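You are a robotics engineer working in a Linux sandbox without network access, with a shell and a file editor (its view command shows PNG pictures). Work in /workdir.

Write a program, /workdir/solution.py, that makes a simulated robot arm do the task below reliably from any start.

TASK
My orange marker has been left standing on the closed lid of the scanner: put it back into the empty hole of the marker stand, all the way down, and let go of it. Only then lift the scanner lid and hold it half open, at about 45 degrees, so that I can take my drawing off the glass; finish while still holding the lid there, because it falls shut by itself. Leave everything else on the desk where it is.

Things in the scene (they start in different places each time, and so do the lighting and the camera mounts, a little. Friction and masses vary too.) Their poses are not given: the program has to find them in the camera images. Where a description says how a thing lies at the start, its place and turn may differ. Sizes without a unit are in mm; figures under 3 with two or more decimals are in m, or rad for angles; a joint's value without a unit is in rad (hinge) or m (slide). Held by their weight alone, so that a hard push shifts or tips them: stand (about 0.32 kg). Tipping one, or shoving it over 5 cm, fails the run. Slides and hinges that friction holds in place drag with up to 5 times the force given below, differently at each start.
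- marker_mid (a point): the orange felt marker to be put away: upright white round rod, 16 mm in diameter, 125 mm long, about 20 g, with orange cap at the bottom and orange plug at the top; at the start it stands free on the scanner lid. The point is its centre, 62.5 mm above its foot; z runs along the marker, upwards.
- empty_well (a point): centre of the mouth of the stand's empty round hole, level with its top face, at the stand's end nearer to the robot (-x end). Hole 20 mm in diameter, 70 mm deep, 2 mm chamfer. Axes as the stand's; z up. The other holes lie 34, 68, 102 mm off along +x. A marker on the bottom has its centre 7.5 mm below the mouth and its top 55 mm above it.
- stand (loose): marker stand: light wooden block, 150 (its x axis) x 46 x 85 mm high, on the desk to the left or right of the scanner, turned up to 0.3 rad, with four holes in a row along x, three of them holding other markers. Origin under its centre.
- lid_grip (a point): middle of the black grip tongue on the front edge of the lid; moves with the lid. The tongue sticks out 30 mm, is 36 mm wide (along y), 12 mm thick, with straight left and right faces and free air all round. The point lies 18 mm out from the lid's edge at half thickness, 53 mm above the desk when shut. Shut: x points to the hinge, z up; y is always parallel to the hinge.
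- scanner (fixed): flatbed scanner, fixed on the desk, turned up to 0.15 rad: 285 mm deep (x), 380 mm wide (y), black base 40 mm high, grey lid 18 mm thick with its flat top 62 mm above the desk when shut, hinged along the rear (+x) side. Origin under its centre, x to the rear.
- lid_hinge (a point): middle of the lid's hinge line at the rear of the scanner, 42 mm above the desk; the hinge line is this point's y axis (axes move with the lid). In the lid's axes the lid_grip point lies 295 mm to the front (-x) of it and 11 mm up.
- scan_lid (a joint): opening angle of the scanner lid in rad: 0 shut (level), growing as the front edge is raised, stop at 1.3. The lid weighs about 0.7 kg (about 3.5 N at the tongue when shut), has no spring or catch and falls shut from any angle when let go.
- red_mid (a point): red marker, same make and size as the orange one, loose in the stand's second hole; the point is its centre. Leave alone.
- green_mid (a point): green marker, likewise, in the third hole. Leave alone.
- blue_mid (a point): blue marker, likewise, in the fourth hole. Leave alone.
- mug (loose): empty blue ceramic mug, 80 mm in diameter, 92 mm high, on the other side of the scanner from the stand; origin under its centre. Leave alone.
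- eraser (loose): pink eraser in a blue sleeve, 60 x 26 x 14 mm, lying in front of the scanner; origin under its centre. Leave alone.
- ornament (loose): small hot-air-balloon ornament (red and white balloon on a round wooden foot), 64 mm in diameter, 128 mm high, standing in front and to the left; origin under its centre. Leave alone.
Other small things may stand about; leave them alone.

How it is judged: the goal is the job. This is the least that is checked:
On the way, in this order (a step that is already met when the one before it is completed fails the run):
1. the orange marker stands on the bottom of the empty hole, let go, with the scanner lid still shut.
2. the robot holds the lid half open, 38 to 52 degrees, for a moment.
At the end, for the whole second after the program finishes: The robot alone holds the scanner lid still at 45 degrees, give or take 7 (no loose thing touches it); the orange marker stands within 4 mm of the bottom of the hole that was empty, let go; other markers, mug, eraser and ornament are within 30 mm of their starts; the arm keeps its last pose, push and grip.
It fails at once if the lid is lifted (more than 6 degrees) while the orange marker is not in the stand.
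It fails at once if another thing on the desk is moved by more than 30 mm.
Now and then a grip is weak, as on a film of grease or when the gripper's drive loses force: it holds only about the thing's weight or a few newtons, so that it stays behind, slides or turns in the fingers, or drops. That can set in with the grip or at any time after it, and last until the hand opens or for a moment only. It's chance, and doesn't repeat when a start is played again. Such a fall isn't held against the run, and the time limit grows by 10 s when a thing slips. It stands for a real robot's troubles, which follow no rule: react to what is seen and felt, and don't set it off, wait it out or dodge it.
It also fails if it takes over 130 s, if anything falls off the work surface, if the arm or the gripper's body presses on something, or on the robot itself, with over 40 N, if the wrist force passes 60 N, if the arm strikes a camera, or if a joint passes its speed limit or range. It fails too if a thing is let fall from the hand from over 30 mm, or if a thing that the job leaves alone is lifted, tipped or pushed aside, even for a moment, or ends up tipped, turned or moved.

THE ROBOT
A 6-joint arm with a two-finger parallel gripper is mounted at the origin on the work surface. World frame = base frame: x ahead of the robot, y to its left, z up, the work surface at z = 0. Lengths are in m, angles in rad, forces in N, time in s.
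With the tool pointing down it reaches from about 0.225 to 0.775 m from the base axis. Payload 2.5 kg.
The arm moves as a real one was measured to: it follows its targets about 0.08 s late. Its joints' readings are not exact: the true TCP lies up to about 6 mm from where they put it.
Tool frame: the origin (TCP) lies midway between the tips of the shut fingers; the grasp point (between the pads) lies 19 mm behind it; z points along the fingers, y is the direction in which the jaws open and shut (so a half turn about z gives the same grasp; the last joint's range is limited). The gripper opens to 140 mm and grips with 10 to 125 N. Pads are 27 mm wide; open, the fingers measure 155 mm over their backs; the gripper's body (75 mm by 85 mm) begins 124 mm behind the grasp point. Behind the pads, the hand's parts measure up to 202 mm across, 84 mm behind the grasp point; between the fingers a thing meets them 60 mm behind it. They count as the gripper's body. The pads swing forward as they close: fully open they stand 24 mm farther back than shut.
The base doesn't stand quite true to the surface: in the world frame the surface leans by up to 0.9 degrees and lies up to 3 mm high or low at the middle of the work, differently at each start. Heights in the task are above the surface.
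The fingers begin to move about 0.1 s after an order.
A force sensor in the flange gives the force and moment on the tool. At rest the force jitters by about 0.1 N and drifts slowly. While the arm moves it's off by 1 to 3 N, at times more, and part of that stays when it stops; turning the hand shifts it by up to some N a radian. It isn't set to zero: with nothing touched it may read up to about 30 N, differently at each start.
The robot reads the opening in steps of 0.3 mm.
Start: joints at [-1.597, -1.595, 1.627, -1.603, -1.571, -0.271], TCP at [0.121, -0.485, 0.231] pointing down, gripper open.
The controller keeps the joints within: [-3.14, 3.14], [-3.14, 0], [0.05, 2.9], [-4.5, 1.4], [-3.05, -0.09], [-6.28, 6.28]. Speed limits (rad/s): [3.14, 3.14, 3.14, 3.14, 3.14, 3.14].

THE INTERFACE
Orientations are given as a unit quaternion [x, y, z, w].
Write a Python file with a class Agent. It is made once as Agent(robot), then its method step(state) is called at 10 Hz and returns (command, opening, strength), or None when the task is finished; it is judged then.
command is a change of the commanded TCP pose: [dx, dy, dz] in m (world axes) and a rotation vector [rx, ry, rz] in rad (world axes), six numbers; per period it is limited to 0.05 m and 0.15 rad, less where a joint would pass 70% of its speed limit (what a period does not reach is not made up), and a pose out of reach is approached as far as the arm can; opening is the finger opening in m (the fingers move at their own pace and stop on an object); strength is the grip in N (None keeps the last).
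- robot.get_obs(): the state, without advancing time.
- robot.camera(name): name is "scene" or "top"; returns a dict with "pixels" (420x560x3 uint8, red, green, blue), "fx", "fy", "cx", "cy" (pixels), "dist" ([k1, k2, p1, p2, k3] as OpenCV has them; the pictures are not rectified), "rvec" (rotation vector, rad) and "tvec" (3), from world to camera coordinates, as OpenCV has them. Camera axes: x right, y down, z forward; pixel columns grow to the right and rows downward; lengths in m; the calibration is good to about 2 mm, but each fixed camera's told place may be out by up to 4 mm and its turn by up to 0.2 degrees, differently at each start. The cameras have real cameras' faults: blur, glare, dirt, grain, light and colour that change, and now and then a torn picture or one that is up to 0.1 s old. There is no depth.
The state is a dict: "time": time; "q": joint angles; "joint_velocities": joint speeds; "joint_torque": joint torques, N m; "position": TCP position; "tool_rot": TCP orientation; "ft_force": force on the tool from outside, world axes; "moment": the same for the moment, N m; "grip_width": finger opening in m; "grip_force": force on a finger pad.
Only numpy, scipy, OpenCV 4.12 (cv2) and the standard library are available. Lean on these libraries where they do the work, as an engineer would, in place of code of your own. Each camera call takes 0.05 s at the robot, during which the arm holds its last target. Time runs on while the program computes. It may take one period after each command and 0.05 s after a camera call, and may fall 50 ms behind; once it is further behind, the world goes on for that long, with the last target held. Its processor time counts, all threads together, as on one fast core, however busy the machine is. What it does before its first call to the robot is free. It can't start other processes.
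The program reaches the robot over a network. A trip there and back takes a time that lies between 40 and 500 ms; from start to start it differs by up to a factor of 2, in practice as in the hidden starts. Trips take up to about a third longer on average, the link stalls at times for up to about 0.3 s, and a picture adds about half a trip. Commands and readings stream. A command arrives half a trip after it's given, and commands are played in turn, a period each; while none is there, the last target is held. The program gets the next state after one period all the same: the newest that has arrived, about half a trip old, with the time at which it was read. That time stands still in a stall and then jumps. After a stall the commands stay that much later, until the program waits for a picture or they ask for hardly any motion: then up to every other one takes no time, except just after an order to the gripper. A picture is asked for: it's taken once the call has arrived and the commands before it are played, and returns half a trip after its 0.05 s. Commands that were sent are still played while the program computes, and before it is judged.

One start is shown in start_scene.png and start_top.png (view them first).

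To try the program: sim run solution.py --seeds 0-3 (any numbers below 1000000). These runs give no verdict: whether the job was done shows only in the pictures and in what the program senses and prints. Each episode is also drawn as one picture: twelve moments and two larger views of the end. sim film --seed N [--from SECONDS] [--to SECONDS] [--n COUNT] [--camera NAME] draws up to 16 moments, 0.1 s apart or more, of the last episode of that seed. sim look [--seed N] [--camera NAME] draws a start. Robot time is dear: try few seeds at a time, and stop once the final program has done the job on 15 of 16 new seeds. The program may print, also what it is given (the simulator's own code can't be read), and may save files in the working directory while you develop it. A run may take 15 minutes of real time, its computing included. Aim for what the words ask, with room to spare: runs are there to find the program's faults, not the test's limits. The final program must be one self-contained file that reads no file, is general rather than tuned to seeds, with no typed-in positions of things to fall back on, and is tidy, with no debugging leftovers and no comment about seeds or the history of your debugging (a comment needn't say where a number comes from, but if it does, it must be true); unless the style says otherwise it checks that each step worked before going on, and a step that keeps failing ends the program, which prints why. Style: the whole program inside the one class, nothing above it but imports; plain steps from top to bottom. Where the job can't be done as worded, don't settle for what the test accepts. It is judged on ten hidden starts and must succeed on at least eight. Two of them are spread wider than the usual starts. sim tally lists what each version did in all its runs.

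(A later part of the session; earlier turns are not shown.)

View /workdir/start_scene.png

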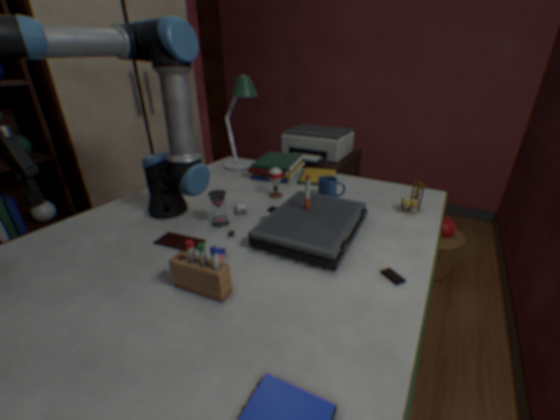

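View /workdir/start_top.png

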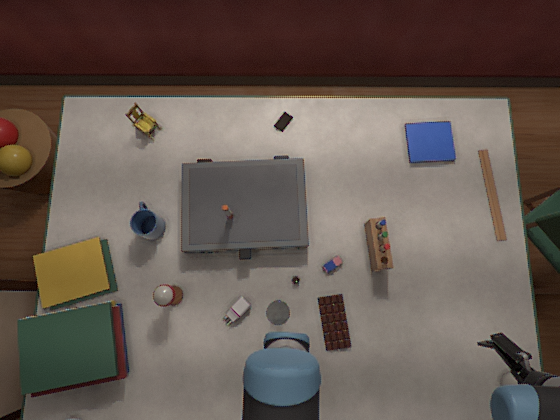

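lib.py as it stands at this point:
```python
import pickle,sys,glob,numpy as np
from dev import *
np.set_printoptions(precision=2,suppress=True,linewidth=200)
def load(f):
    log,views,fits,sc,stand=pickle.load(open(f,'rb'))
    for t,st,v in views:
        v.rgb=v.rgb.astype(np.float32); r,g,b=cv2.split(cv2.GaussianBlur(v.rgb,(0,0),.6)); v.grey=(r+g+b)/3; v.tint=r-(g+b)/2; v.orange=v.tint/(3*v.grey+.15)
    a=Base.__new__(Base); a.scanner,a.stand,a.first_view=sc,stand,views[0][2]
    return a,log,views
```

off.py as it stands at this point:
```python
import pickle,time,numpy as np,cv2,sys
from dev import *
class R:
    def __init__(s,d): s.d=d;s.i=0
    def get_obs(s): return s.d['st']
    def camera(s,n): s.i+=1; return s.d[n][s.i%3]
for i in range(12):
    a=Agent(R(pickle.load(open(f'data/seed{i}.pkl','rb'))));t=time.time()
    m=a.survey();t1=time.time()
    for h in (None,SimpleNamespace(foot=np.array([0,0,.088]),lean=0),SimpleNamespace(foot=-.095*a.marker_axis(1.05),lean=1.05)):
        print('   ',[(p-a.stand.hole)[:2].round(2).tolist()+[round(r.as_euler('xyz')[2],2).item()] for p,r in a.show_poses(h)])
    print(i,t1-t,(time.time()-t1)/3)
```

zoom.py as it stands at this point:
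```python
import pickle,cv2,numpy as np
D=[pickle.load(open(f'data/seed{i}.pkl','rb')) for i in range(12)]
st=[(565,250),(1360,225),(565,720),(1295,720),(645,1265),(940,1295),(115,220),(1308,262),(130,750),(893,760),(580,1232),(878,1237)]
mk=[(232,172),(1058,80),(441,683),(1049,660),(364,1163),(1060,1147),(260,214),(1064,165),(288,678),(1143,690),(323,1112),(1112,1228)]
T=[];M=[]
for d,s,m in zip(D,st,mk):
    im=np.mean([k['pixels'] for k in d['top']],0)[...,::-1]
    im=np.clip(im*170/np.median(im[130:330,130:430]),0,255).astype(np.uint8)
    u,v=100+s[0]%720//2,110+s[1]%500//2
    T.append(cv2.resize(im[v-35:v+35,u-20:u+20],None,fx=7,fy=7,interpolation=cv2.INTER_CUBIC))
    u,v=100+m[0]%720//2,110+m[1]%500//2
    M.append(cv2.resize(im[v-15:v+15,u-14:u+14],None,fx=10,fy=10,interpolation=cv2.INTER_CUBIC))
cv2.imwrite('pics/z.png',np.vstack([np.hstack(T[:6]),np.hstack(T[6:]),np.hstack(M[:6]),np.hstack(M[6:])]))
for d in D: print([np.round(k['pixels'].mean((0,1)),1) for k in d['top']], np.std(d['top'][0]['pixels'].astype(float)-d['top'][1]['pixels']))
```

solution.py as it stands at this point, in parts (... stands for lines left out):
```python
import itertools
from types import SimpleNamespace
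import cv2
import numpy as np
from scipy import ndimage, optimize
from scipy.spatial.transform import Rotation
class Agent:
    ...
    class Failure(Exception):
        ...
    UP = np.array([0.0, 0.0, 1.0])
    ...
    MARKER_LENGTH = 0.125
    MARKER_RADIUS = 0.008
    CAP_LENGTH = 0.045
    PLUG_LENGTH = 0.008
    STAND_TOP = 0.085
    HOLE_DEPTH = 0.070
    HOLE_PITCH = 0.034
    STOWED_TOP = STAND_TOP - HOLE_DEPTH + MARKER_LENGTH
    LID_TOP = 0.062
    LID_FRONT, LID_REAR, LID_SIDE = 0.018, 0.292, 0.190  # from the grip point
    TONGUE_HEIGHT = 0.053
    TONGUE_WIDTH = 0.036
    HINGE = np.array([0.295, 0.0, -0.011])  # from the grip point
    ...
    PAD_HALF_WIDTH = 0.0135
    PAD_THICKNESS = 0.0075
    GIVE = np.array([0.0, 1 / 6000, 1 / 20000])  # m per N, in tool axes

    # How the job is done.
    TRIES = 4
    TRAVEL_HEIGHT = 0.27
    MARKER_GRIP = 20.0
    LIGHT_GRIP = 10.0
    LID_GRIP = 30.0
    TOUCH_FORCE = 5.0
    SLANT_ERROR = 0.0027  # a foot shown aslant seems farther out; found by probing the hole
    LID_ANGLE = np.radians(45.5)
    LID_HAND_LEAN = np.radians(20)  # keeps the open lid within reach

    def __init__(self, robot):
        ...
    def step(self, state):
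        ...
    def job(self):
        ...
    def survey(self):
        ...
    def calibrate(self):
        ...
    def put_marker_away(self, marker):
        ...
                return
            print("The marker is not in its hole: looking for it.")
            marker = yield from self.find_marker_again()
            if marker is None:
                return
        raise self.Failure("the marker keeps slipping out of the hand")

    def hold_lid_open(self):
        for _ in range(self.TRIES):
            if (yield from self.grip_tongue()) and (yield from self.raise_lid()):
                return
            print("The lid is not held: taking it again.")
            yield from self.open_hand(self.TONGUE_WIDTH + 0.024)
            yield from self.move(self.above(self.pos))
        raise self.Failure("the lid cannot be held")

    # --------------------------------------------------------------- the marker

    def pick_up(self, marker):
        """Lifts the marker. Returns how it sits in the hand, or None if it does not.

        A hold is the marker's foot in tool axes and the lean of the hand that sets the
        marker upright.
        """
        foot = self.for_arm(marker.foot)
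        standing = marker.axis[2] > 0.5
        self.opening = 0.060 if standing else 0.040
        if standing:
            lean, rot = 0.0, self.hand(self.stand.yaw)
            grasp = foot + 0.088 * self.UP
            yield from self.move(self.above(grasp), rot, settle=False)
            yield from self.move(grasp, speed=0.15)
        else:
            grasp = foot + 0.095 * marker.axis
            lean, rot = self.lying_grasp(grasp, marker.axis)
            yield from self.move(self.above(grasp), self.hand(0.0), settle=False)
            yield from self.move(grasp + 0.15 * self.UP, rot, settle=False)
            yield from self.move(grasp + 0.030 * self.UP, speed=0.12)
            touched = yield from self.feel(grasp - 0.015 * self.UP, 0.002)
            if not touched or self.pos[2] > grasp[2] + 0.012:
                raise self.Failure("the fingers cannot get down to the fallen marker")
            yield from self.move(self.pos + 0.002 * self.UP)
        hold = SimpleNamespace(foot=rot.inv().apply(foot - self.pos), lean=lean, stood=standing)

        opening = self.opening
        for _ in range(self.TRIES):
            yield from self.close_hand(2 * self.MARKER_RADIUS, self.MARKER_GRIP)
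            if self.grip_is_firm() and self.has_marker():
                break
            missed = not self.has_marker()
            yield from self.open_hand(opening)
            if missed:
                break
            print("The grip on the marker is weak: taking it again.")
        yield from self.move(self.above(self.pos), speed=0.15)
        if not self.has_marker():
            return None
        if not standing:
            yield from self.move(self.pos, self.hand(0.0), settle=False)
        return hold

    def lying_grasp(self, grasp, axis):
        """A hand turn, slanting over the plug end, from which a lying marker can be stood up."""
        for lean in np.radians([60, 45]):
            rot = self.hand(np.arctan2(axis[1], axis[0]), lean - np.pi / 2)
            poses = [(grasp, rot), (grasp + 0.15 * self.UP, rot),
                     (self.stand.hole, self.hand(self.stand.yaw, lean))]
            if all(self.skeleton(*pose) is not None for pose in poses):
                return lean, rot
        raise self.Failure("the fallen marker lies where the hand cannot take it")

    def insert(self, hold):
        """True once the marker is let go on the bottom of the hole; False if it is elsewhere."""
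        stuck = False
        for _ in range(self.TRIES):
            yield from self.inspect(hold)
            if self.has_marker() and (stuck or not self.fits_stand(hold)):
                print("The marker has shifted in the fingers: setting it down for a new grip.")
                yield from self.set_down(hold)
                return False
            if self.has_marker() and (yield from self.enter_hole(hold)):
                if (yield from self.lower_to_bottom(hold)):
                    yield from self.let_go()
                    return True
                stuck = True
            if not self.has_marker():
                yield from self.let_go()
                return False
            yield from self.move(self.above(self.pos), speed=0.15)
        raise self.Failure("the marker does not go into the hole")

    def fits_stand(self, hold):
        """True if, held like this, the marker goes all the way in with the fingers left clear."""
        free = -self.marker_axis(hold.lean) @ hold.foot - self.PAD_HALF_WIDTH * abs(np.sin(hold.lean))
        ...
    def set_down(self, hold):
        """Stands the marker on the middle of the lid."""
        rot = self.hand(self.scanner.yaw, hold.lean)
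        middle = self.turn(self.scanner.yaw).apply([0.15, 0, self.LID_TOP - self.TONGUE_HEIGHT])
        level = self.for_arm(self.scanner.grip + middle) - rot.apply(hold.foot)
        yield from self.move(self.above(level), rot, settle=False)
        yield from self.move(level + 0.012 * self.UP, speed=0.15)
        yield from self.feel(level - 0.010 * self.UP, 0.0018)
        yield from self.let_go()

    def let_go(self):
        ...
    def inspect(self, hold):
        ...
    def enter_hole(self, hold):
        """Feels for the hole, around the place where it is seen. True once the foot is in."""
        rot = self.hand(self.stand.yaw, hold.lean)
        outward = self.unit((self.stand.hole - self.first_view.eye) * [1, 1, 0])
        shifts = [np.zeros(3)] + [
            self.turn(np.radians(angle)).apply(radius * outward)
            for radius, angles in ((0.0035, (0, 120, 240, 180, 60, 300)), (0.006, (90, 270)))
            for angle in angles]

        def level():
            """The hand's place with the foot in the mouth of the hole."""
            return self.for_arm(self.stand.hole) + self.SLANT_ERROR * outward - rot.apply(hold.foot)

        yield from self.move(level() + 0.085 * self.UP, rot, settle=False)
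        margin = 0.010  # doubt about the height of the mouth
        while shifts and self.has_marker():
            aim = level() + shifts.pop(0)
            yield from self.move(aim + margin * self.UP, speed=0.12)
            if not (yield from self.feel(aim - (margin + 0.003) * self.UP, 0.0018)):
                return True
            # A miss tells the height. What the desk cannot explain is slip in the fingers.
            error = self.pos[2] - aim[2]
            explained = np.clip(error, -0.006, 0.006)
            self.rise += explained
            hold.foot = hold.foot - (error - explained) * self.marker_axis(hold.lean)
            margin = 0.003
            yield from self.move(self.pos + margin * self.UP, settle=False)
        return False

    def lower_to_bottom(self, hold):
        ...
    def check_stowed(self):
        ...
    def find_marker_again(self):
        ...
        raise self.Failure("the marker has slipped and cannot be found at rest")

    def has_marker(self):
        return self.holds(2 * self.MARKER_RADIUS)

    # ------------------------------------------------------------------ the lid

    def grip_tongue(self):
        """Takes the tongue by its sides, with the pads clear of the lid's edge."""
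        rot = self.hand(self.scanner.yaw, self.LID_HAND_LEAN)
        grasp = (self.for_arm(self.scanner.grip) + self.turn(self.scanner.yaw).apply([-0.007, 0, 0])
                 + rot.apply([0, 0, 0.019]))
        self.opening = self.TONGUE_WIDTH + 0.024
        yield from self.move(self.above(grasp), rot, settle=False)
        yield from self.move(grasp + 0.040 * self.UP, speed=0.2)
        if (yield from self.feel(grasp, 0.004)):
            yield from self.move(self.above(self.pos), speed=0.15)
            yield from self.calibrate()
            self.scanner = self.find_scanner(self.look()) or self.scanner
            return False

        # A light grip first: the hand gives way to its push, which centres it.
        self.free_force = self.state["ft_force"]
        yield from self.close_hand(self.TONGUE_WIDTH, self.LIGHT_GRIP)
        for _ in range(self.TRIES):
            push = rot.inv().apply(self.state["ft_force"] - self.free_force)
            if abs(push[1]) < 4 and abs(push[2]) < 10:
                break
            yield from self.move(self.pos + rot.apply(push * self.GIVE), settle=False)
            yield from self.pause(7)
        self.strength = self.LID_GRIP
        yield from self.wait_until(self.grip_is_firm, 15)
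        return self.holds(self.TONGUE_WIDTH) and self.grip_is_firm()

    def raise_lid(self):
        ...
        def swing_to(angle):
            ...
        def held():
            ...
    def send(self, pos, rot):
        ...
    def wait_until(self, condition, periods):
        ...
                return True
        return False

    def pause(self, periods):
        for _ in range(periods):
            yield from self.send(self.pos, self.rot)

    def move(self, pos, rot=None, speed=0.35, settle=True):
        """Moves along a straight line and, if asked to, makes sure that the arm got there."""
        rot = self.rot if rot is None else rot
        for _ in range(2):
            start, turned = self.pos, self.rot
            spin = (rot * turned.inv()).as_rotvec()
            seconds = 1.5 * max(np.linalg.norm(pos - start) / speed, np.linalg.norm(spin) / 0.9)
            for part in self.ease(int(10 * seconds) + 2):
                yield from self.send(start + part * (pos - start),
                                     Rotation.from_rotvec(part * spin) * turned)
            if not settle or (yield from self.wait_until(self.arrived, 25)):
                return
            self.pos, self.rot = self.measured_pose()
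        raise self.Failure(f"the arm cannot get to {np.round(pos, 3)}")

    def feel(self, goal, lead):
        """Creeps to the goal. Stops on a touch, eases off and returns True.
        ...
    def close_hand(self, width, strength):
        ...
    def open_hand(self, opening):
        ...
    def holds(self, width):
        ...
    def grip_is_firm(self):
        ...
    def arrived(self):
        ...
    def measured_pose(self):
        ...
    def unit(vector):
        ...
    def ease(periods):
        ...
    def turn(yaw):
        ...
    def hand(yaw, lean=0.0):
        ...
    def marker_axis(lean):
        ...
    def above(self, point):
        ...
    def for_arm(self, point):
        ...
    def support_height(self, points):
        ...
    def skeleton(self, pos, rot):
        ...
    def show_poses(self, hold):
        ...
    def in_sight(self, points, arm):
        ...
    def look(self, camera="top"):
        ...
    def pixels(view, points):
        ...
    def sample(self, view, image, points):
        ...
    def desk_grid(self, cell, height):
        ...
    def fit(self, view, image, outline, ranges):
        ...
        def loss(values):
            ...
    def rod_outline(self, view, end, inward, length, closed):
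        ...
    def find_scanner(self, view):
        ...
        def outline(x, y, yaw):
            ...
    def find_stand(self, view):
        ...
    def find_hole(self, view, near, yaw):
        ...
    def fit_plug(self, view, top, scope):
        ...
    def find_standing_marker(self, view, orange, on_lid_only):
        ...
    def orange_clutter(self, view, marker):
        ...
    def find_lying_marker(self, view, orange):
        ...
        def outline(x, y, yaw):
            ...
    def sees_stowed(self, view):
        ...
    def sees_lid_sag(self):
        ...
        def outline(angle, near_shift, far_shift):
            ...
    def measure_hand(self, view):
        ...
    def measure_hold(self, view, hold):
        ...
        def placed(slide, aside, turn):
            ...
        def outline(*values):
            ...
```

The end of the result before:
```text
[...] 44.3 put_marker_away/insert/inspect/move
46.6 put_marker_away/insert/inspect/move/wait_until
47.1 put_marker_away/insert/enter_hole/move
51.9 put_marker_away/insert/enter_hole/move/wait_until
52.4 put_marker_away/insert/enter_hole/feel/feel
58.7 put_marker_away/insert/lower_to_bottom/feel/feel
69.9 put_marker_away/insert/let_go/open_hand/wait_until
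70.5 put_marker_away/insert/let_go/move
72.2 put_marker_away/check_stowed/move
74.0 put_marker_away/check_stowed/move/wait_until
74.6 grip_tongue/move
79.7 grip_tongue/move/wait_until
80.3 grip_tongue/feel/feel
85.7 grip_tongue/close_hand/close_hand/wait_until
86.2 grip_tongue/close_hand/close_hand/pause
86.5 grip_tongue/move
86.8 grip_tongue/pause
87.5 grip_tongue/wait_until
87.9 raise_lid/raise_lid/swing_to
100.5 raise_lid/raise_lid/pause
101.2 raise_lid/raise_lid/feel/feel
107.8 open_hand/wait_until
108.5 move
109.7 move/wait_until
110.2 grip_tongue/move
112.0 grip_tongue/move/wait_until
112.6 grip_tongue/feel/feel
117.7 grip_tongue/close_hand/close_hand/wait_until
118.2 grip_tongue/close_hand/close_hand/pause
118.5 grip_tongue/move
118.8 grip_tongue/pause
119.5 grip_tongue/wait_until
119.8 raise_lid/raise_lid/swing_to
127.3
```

```bash
cd /workdir; python3 - <<'E'
s=open('solution.py').read()
def rep(a,b):
    global s
    assert s.count(a)==1,a
    s=s.replace(a,b)
def between(a,b,new):
    global s
    i,j=s.index(a),s.index(b); s=s[:i]+new+s[j:]
between("    def hold_lid_open","    # --------------------------------------------------------------- the marker",'''    def hold_lid_open(self):
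        for _ in range(self.TRIES):
            if ((yield from self.reach_tongue()) and (yield from self.grip_tongue())
                    and (yield from self.raise_lid())):
                return
            print("The lid is not held well: taking it again.")
            yield from self.open_hand(self.TONGUE_OPENING)
        raise self.Failure("the lid cannot be held")

''')
between("    def grip_tongue","        # A light grip first",'''    def reach_tongue(self):
        """Brings the open fingers either side of the tongue, clear of the lid's edge."""
        rot = self.hand(self.scanner.yaw, self.LID_HAND_LEAN)
        grasp = (self.for_arm(self.scanner.grip) + self.turn(self.scanner.yaw).apply([-0.007, 0, 0])
                 + rot.apply([0, 0, 0.019]))
        self.opening = self.TONGUE_OPENING
        if np.linalg.norm(grasp - self.pos) > 0.03:
            yield from self.move(self.above(grasp), rot, settle=False)
            yield from self.move(grasp + 0.040 * self.UP, speed=0.2)
        else:
            yield from self.move(self.pos + 0.003 * self.UP, rot)
        if not (yield from self.feel(grasp, 0.0035)):
            return True
        # Something was in the way: measure again.
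        yield from self.move(self.above(self.pos), speed=0.15)
        yield from self.calibrate()
        self.scanner = self.find_scanner(self.look()) or self.scanner
        return False

    def grip_tongue(self):
        """True once the tongue is held firmly by its sides."""
''')
rep("push = rot.inv().apply(","push = self.rot.inv().apply(")
rep("self.pos + rot.apply(push","self.pos + self.rot.apply(push")
rep("    LIGHT_GRIP = 10.0\n","    TONGUE_OPENING = 0.060\n    LIGHT_GRIP = 10.0\n")
between("    def lying_grasp","    def insert(",'''    def lying_grasp(self, grasp, axis):
        """A hand turn, slanting over the plug end, from which a lying marker can be stood up."""
        for lean in np.radians([60, 45, 74]):
            rot = self.hand(np.arctan2(axis[1], axis[0]), lean - np.pi / 2)
            if all(self.skeleton(grasp + height * self.UP, rot) is not None for height in (0, 0.12)):
                return lean, rot
        raise self.Failure("the fallen marker lies where the hand cannot take it")

    def upright_hand(self, place, yaw, lean):
        """The hand turn nearest to this yaw that holds the marker upright over a place."""
        for extra in -np.sign(place[1]) * np.array([0.0, 0.3, 0.6, 0.9, 1.2]):
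            rot = self.hand(yaw + extra, lean)
            if all(self.skeleton(place + height * self.UP, rot) is not None for height in (0.04, 0.19)):
                return rot
        raise self.Failure("the hand cannot hold the marker upright there")

''')
rep("        rot = self.hand(self.stand.yaw, hold.lean)\n","        rot = self.upright_hand(self.stand.hole, self.stand.yaw, hold.lean)\n")
rep('''        rot = self.hand(self.scanner.yaw, hold.lean)
        middle = self.turn(self.scanner.yaw).apply([0.15, 0, self.LID_TOP - self.TONGUE_HEIGHT])
        level = self.for_arm(self.scanner.grip + middle) - rot.apply(hold.foot)
''','''        middle = self.scanner.grip + self.turn(self.scanner.yaw).apply(
            [0.15, 0, self.LID_TOP - self.TONGUE_HEIGHT])
        rot = self.upright_hand(middle, self.scanner.yaw, hold.lean)
        level = self.for_arm(middle) - rot.apply(hold.foot)
''')
rep('''            yield from self.move(self.above(grasp), self.hand(0.0), settle=False)
            yield from self.move(grasp + 0.15 * self.UP, rot, settle=False)
''','''            yield from self.move(self.above(grasp) * [0.8, 0.8, 1], self.hand(0.0), settle=False)
            yield from self.move(grasp + 0.12 * self.UP, rot)
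''')
rep('''        yield from self.move(self.above(self.pos), speed=0.15)
        if not self.has_marker():
            return None
        if not standing:
            yield from self.move(self.pos, self.hand(0.0), settle=False)
        return hold
''','''        if standing:
            yield from self.move(self.above(self.pos), speed=0.15)
        else:
            yield from self.move(grasp + 0.12 * self.UP, speed=0.15, settle=False)
            yield from self.move(self.above(grasp) * [0.8, 0.8, 1], self.hand(0.0))
        return hold if self.has_marker() else None
''')
between("    def move(self","            if not settle or",'''    def move(self, pos, rot=None, speed=0.35, settle=True):
        """Moves on an arc about the base and, if asked to, makes sure that the arm got there."""
        rot = self.rot if rot is None else rot
        for _ in range(2):
            start, goal = (np.array([np.hypot(x, y), np.arctan2(y, x), z]) for x, y, z in (self.pos, pos))
            turned, spin = self.rot, (rot * self.rot.inv()).as_rotvec()
            seconds = 1.5 * max(np.linalg.norm(pos - self.pos) / speed, np.linalg.norm(spin) / 1.0)
            for part in self.ease(int(10 * seconds) + 2):
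                radius, bearing, height = start + part * (goal - start)
                yield from self.send(self.turn(bearing).apply([radius, 0, height]),
                                     Rotation.from_rotvec(part * spin) * turned)
''')
open('solution.py','w').write(s)
E
python3 mkdev.py; cat > off.py <<'E'
from lib import *
import time
d=pickle.load(open('data/seed0.pkl','rb'))
class R:
    def __init__(s,im): s.im=im
    def get_obs(s): return d['st']
    def camera(s,n): return dict(d['top'][0],pixels=s.im)
class A(Base):
    def fit(s,*x):
        r=super().fit(*x); s.c.append(round(r[1],2)); return r
T=[]
for i in range(2,42):
    im=cv2.imread(f'looks/look_{i}.png'); a=A(R(im[...,::-1])); a.c=[]
    try: m=a.survey()
    except Exception as e: print(i,e,a.c); continue
    n=[len(list(a.show_poses(h))) for h in (None,SimpleNamespace(foot=np.array([0,0,.088]),lean=0))]
    print(i+98,a.c,a.scanner.grip[:2],'%.2f'%a.scanner.yaw,a.stand.hole[:2],'%.2f'%a.stand.yaw,m.foot[:2],n)
    for p in a.pixels(a.first_view,np.array([a.scanner.grip,a.stand.hole,m.foot+.125*a.UP])): cv2.circle(im,np.round(p).astype(int).tolist(),6,(0,255,0))
    T.append(im[125:325,100:470])
T+=[T[0]*0]*(-len(T)%5)
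cv2.imwrite('pics/z.png',np.vstack([np.hstack(T[i:i+5]) for i in range(0,len(T),5)]))
print('show poses / upright hands over hole places')
for y in (-.55,-.45,-.3,-.17,.17,.25,.35,.45,.55):
    row=[]
    for x in (.3,.4,.5,.6):
        a.stand.hole=np.array([x,y,.085]); u=''
        for lean in (0,45,60,74):
            try: a.upright_hand(a.stand.hole,.3*np.sign(y),np.radians(lean)); u+='y'
            except Exception: u+='-'
        row.append(f"{len(list(a.show_poses(SimpleNamespace(foot=np.array([0,0,.088]),lean=0))))} {u}")
    print(y,row)
for r in (.3,.4,.5,.6,.7,.75):
    row=''
    for yaw in np.arange(0,6.28,.3927):
        try: row+='%3d'%round(np.degrees(a.lying_grasp(np.array([r,0,.07 if r>.45 else .008]),a.turn(yaw).apply([1,0,0]))[0]))
        except Exception: row+='  -'
    print(r,row)
k=d['scene'][0];Rm=cv2.Rodrigues(np.array(k['rvec']))[0];e=-Rm.T@k['tvec']
cv2.imwrite('pics/s.png',k['pixels'][...,::-1])
E
python3 off.py
```

View /workdir/pics/z.png

```text
100 [np.float64(0.25), np.float64(0.87), np.float64(0.44)] [0.46 0.04] -0.14 [0.45 0.34] 0.26 [ 0.63 -0.05] [3, 3]
101 [np.float64(0.21), np.float64(0.76), np.float64(0.4)] [ 0.47 -0.04] -0.01 [ 0.44 -0.37] -0.14 [0.51 0.11] [3, 3]
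102 [np.float64(0.14), np.float64(0.62), np.float64(0.33)] [0.42 0.09] -0.03 [ 0.46 -0.28] 0.02 [0.55 0.1 ] [3, 3]
103 [np.float64(0.23), np.float64(0.53), np.float64(0.37)] [0.47 0.04] 0.10 [0.48 0.41] 0.10 [ 0.62 -0.01] [3, 3]
104 [np.float64(0.29), np.float64(0.53), np.float64(0.37)] [ 0.48 -0.  ] -0.14 [0.44 0.31] -0.06 [ 0.57 -0.04] [3, 3]
105 [np.float64(0.22), np.float64(0.59), np.float64(0.35)] [ 0.44 -0.04] -0.05 [ 0.39 -0.45] -0.06 [ 0.62 -0.2 ] [3, 3]
106 [np.float64(0.18), np.float64(0.8), np.float64(0.37)] [ 0.49 -0.03] -0.10 [0.51 0.35] -0.22 [ 0.67 -0.18] [3, 3]
107 [np.float64(0.15), np.float64(0.47), np.float64(0.28)] [ 0.48 -0.04] 0.04 [ 0.42 -0.37] 0.30 [0.64 0.04] [3, 3]
108 [np.float64(0.2), np.float64(0.7), np.float64(0.29)] [0.47 0.03] -0.12 [ 0.39 -0.34] 0.14 [0.61 0.18] [3, 3]
109 [np.float64(0.27), np.float64(0.47), np.float64(0.35)] [0.46 0.13] 0.04 [0.42 0.4 ] 0.10 [0.55 0.14] [3, 3]
110 [np.float64(0.19), np.float64(0.48), np.float64(0.34)] [0.45 0.08] -0.04 [0.41 0.42] 0.06 [0.51 0.05] [3, 3]
111 [np.float64(0.22), np.float64(0.7), np.float64(0.4)] [ 0.43 -0.15] 0.06 [0.46 0.19] 0.26 [ 0.58 -0.17] [3, 3]
112 [np.float64(0.2), np.float64(0.63), np.float64(0.29)] [0.45 0.11] -0.22 [0.46 0.39] -0.22 [0.7  0.21] [3, 3]
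113 [np.float64(0.21), np.float64(0.63), np.float64(0.36)] [ 0.39 -0.15] -0.03 [ 0.33 -0.42] -0.30 [ 0.44 -0.19] [3, 3]
114 [np.float64(0.14), np.float64(0.68), np.float64(0.38)] [ 0.48 -0.02] 0.02 [0.47 0.39] -0.02 [ 0.55 -0.15] [3, 3]
115 [np.float64(0.21), np.float64(0.41), np.float64(0.27)] [0.5 0.1] 0.06 [ 0.43 -0.24] -0.06 [0.69 0.15] [3, 3]
116 [np.float64(0.17), np.float64(0.37), np.float64(0.21)] [ 0.43 -0.1 ] 0.14 [ 0.41 -0.47] 0.02 [ 0.52 -0.25] [3, 3]
117 [np.float64(0.21), np.float64(0.69), np.float64(0.35)] [ 0.44 -0.02] -0.03 [ 0.37 -0.32] -0.02 [0.56 0.01] [3, 3]
118 [np.float64(0.18), np.float64(0.6), np.float64(0.33)] [0.49 0.13] -0.08 [ 0.44 -0.28] 0.26 [0.62 0.17] [3, 3]
119 [np.float64(0.23), np.float64(0.5), np.float64(0.41)] [0.5  0.04] -0.13 [0.48 0.32] -0.34 [0.61 0.09] [3, 3]
120 [np.float64(0.19), np.float64(0.5), np.float64(0.4)] [ 0.49 -0.12] 0.14 [0.43 0.28] -0.02 [ 0.57 -0.21] [3, 3]
121 [np.float64(0.21), np.float64(0.65), np.float64(0.34)] [0.46 0.05] 0.02 [ 0.41 -0.28] -0.06 [0.61 0.05] [3, 3]
122 [np.float64(0.14), np.float64(0.43), np.float64(0.39)] [ 0.46 -0.11] -0.09 [0.46 0.26] -0.26 [ 0.56 -0.09] [3, 3]
25 the stand cannot be found [np.float64(0.13), np.float64(0.02), np.float64(0.37), np.float64(0.13), np.float64(0.02), np.float64(0.37), np.float64(0.13), np.float64(0.02), np.float64(0.37), np.float64(0.13), np.float64(0.02), np.float64(0.37)]
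124 [np.float64(0.26), np.float64(0.58), np.float64(0.33)] [ 0.49 -0.03] 0.06 [0.47 0.3 ] 0.06 [0.69 0.09] [3, 3]
125 [np.float64(0.17), np.float64(0.41), np.float64(0.33)] [ 0.47 -0.1 ] -0.09 [ 0.41 -0.48] 0.22 [ 0.57 -0.2 ] [3, 3]
126 [np.float64(0.17), np.float64(0.33), np.float64(0.35)] [0.43 0.13] 0.13 [0.43 0.39] 0.26 [ 0.5  -0.03] [3, 3]
127 [np.float64(0.16), np.float64(0.39), np.float64(0.26)] [ 0.42 -0.11] 0.16 [0.41 0.27] 0.18 [ 0.56 -0.  ] [3, 3]
128 [np.float64(0.18), np.float64(0.55), np.float64(0.4)] [ 0.45 -0.06] -0.03 [0.41 0.26] 0.18 [ 0.53 -0.17] [3, 3]
129 [np.float64(0.21), np.float64(0.58), np.float64(0.44)] [ 0.44 -0.14] 0.06 [ 0.43 -0.43] -0.18 [ 0.64 -0.13] [3, 3]
130 [np.float64(0.17), np.float64(0.68), np.float64(0.39)] [ 0.43 -0.11] -0.09 [0.45 0.27] -0.02 [ 0.59 -0.11] [3, 3]
131 [np.float64(0.2), np.float64(0.5), np.float64(0.4)] [ 0.44 -0.05] -0.25 [0.44 0.29] -0.14 [0.57 0.06] [3, 3]
132 [np.float64(0.18), np.float64(0.81), np.float64(0.3)] [ 0.43 -0.07] 0.12 [0.45 0.24] 0.26 [0.64 0.01] [3, 3]
133 [np.float64(0.21), np.float64(0.44), np.float64(0.36)] [ 0.41 -0.1 ] -0.15 [ 0.32 -0.43] 0.06 [ 0.49 -0.14] [3, 3]
134 [np.float64(0.25), np.float64(0.52), np.float64(0.33)] [ 0.43 -0.13] 0.16 [0.36 0.22] 0.18 [ 0.52 -0.17] [3, 3]
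135 [np.float64(0.23), np.float64(0.6), np.float64(0.36)] [ 0.46 -0.06] 0.13 [0.42 0.31] 0.02 [ 0.56 -0.1 ] [3, 3]
136 [np.float64(0.24), np.float64(0.54), np.float64(0.36)] [0.46 0.04] -0.05 [ 0.43 -0.23] -0.18 [0.69 0.08] [3, 3]
137 [np.float64(0.16), np.float64(0.71), np.float64(0.33)] [ 0.46 -0.08] 0.04 [0.43 0.28] -0.10 [ 0.51 -0.2 ] [3, 3]
138 [np.float64(0.15), np.float64(0.6), np.float64(0.32)] [ 0.46 -0.1 ] 0.12 [ 0.41 -0.43] -0.18 [ 0.53 -0.19] [3, 3]
139 [np.float64(0.19), np.float64(0.46), np.float64(0.24)] [ 0.45 -0.02] -0.18 [ 0.44 -0.36] -0.22 [ 0.58 -0.19] [3, 3]
show poses / upright hands over hole places
-0.55 ['3 yyyy', '3 yyyy', '3 yyyy', '3 -yyy']
-0.45 ['3 yyyy', '3 yyyy', '3 yyyy', '3 yyyy']
-0.3 ['3 yyyy', '3 yyyy', '3 yyyy', '3 yyyy']
-0.17 ['3 yyyy', '3 yyyy', '3 yyyy', '3 yyyy']
0.17 ['3 yyyy', '3 yyy-', '3 yyyy', '3 yyyy']
0.25 ['3 yyyy', '3 yyyy', '3 yyyy', '3 yyyy']
0.35 ['3 yyyy', '3 yyyy', '3 yyyy', '3 yyyy']
0.45 ['3 yyyy', '3 yyyy', '3 yyyy', '3 yyyy']
0.55 ['3 yyyy', '3 yyyy', '3 yyyy', '3 -yyy']
0.3  60 60 60 60 60 74  -  -  -  - 74 60 60 60 60 60
0.4  60 60 60 60 60 60 60 74 74 74 60 60 60 60 60 60
0.5  60 60 60 60 60 60 60 60 60 60 60 60 60 60 60 60
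0.6  60 60 60 60 60 60 60 60 60 60 60 60 60 60 60 60
0.7  74 74 74 60 60 60 60 60 60 60 60 60 60 60 74 74
0.75   -  -  - 74 60 60 60 60 60 60 60 60 60 74  -  -
```

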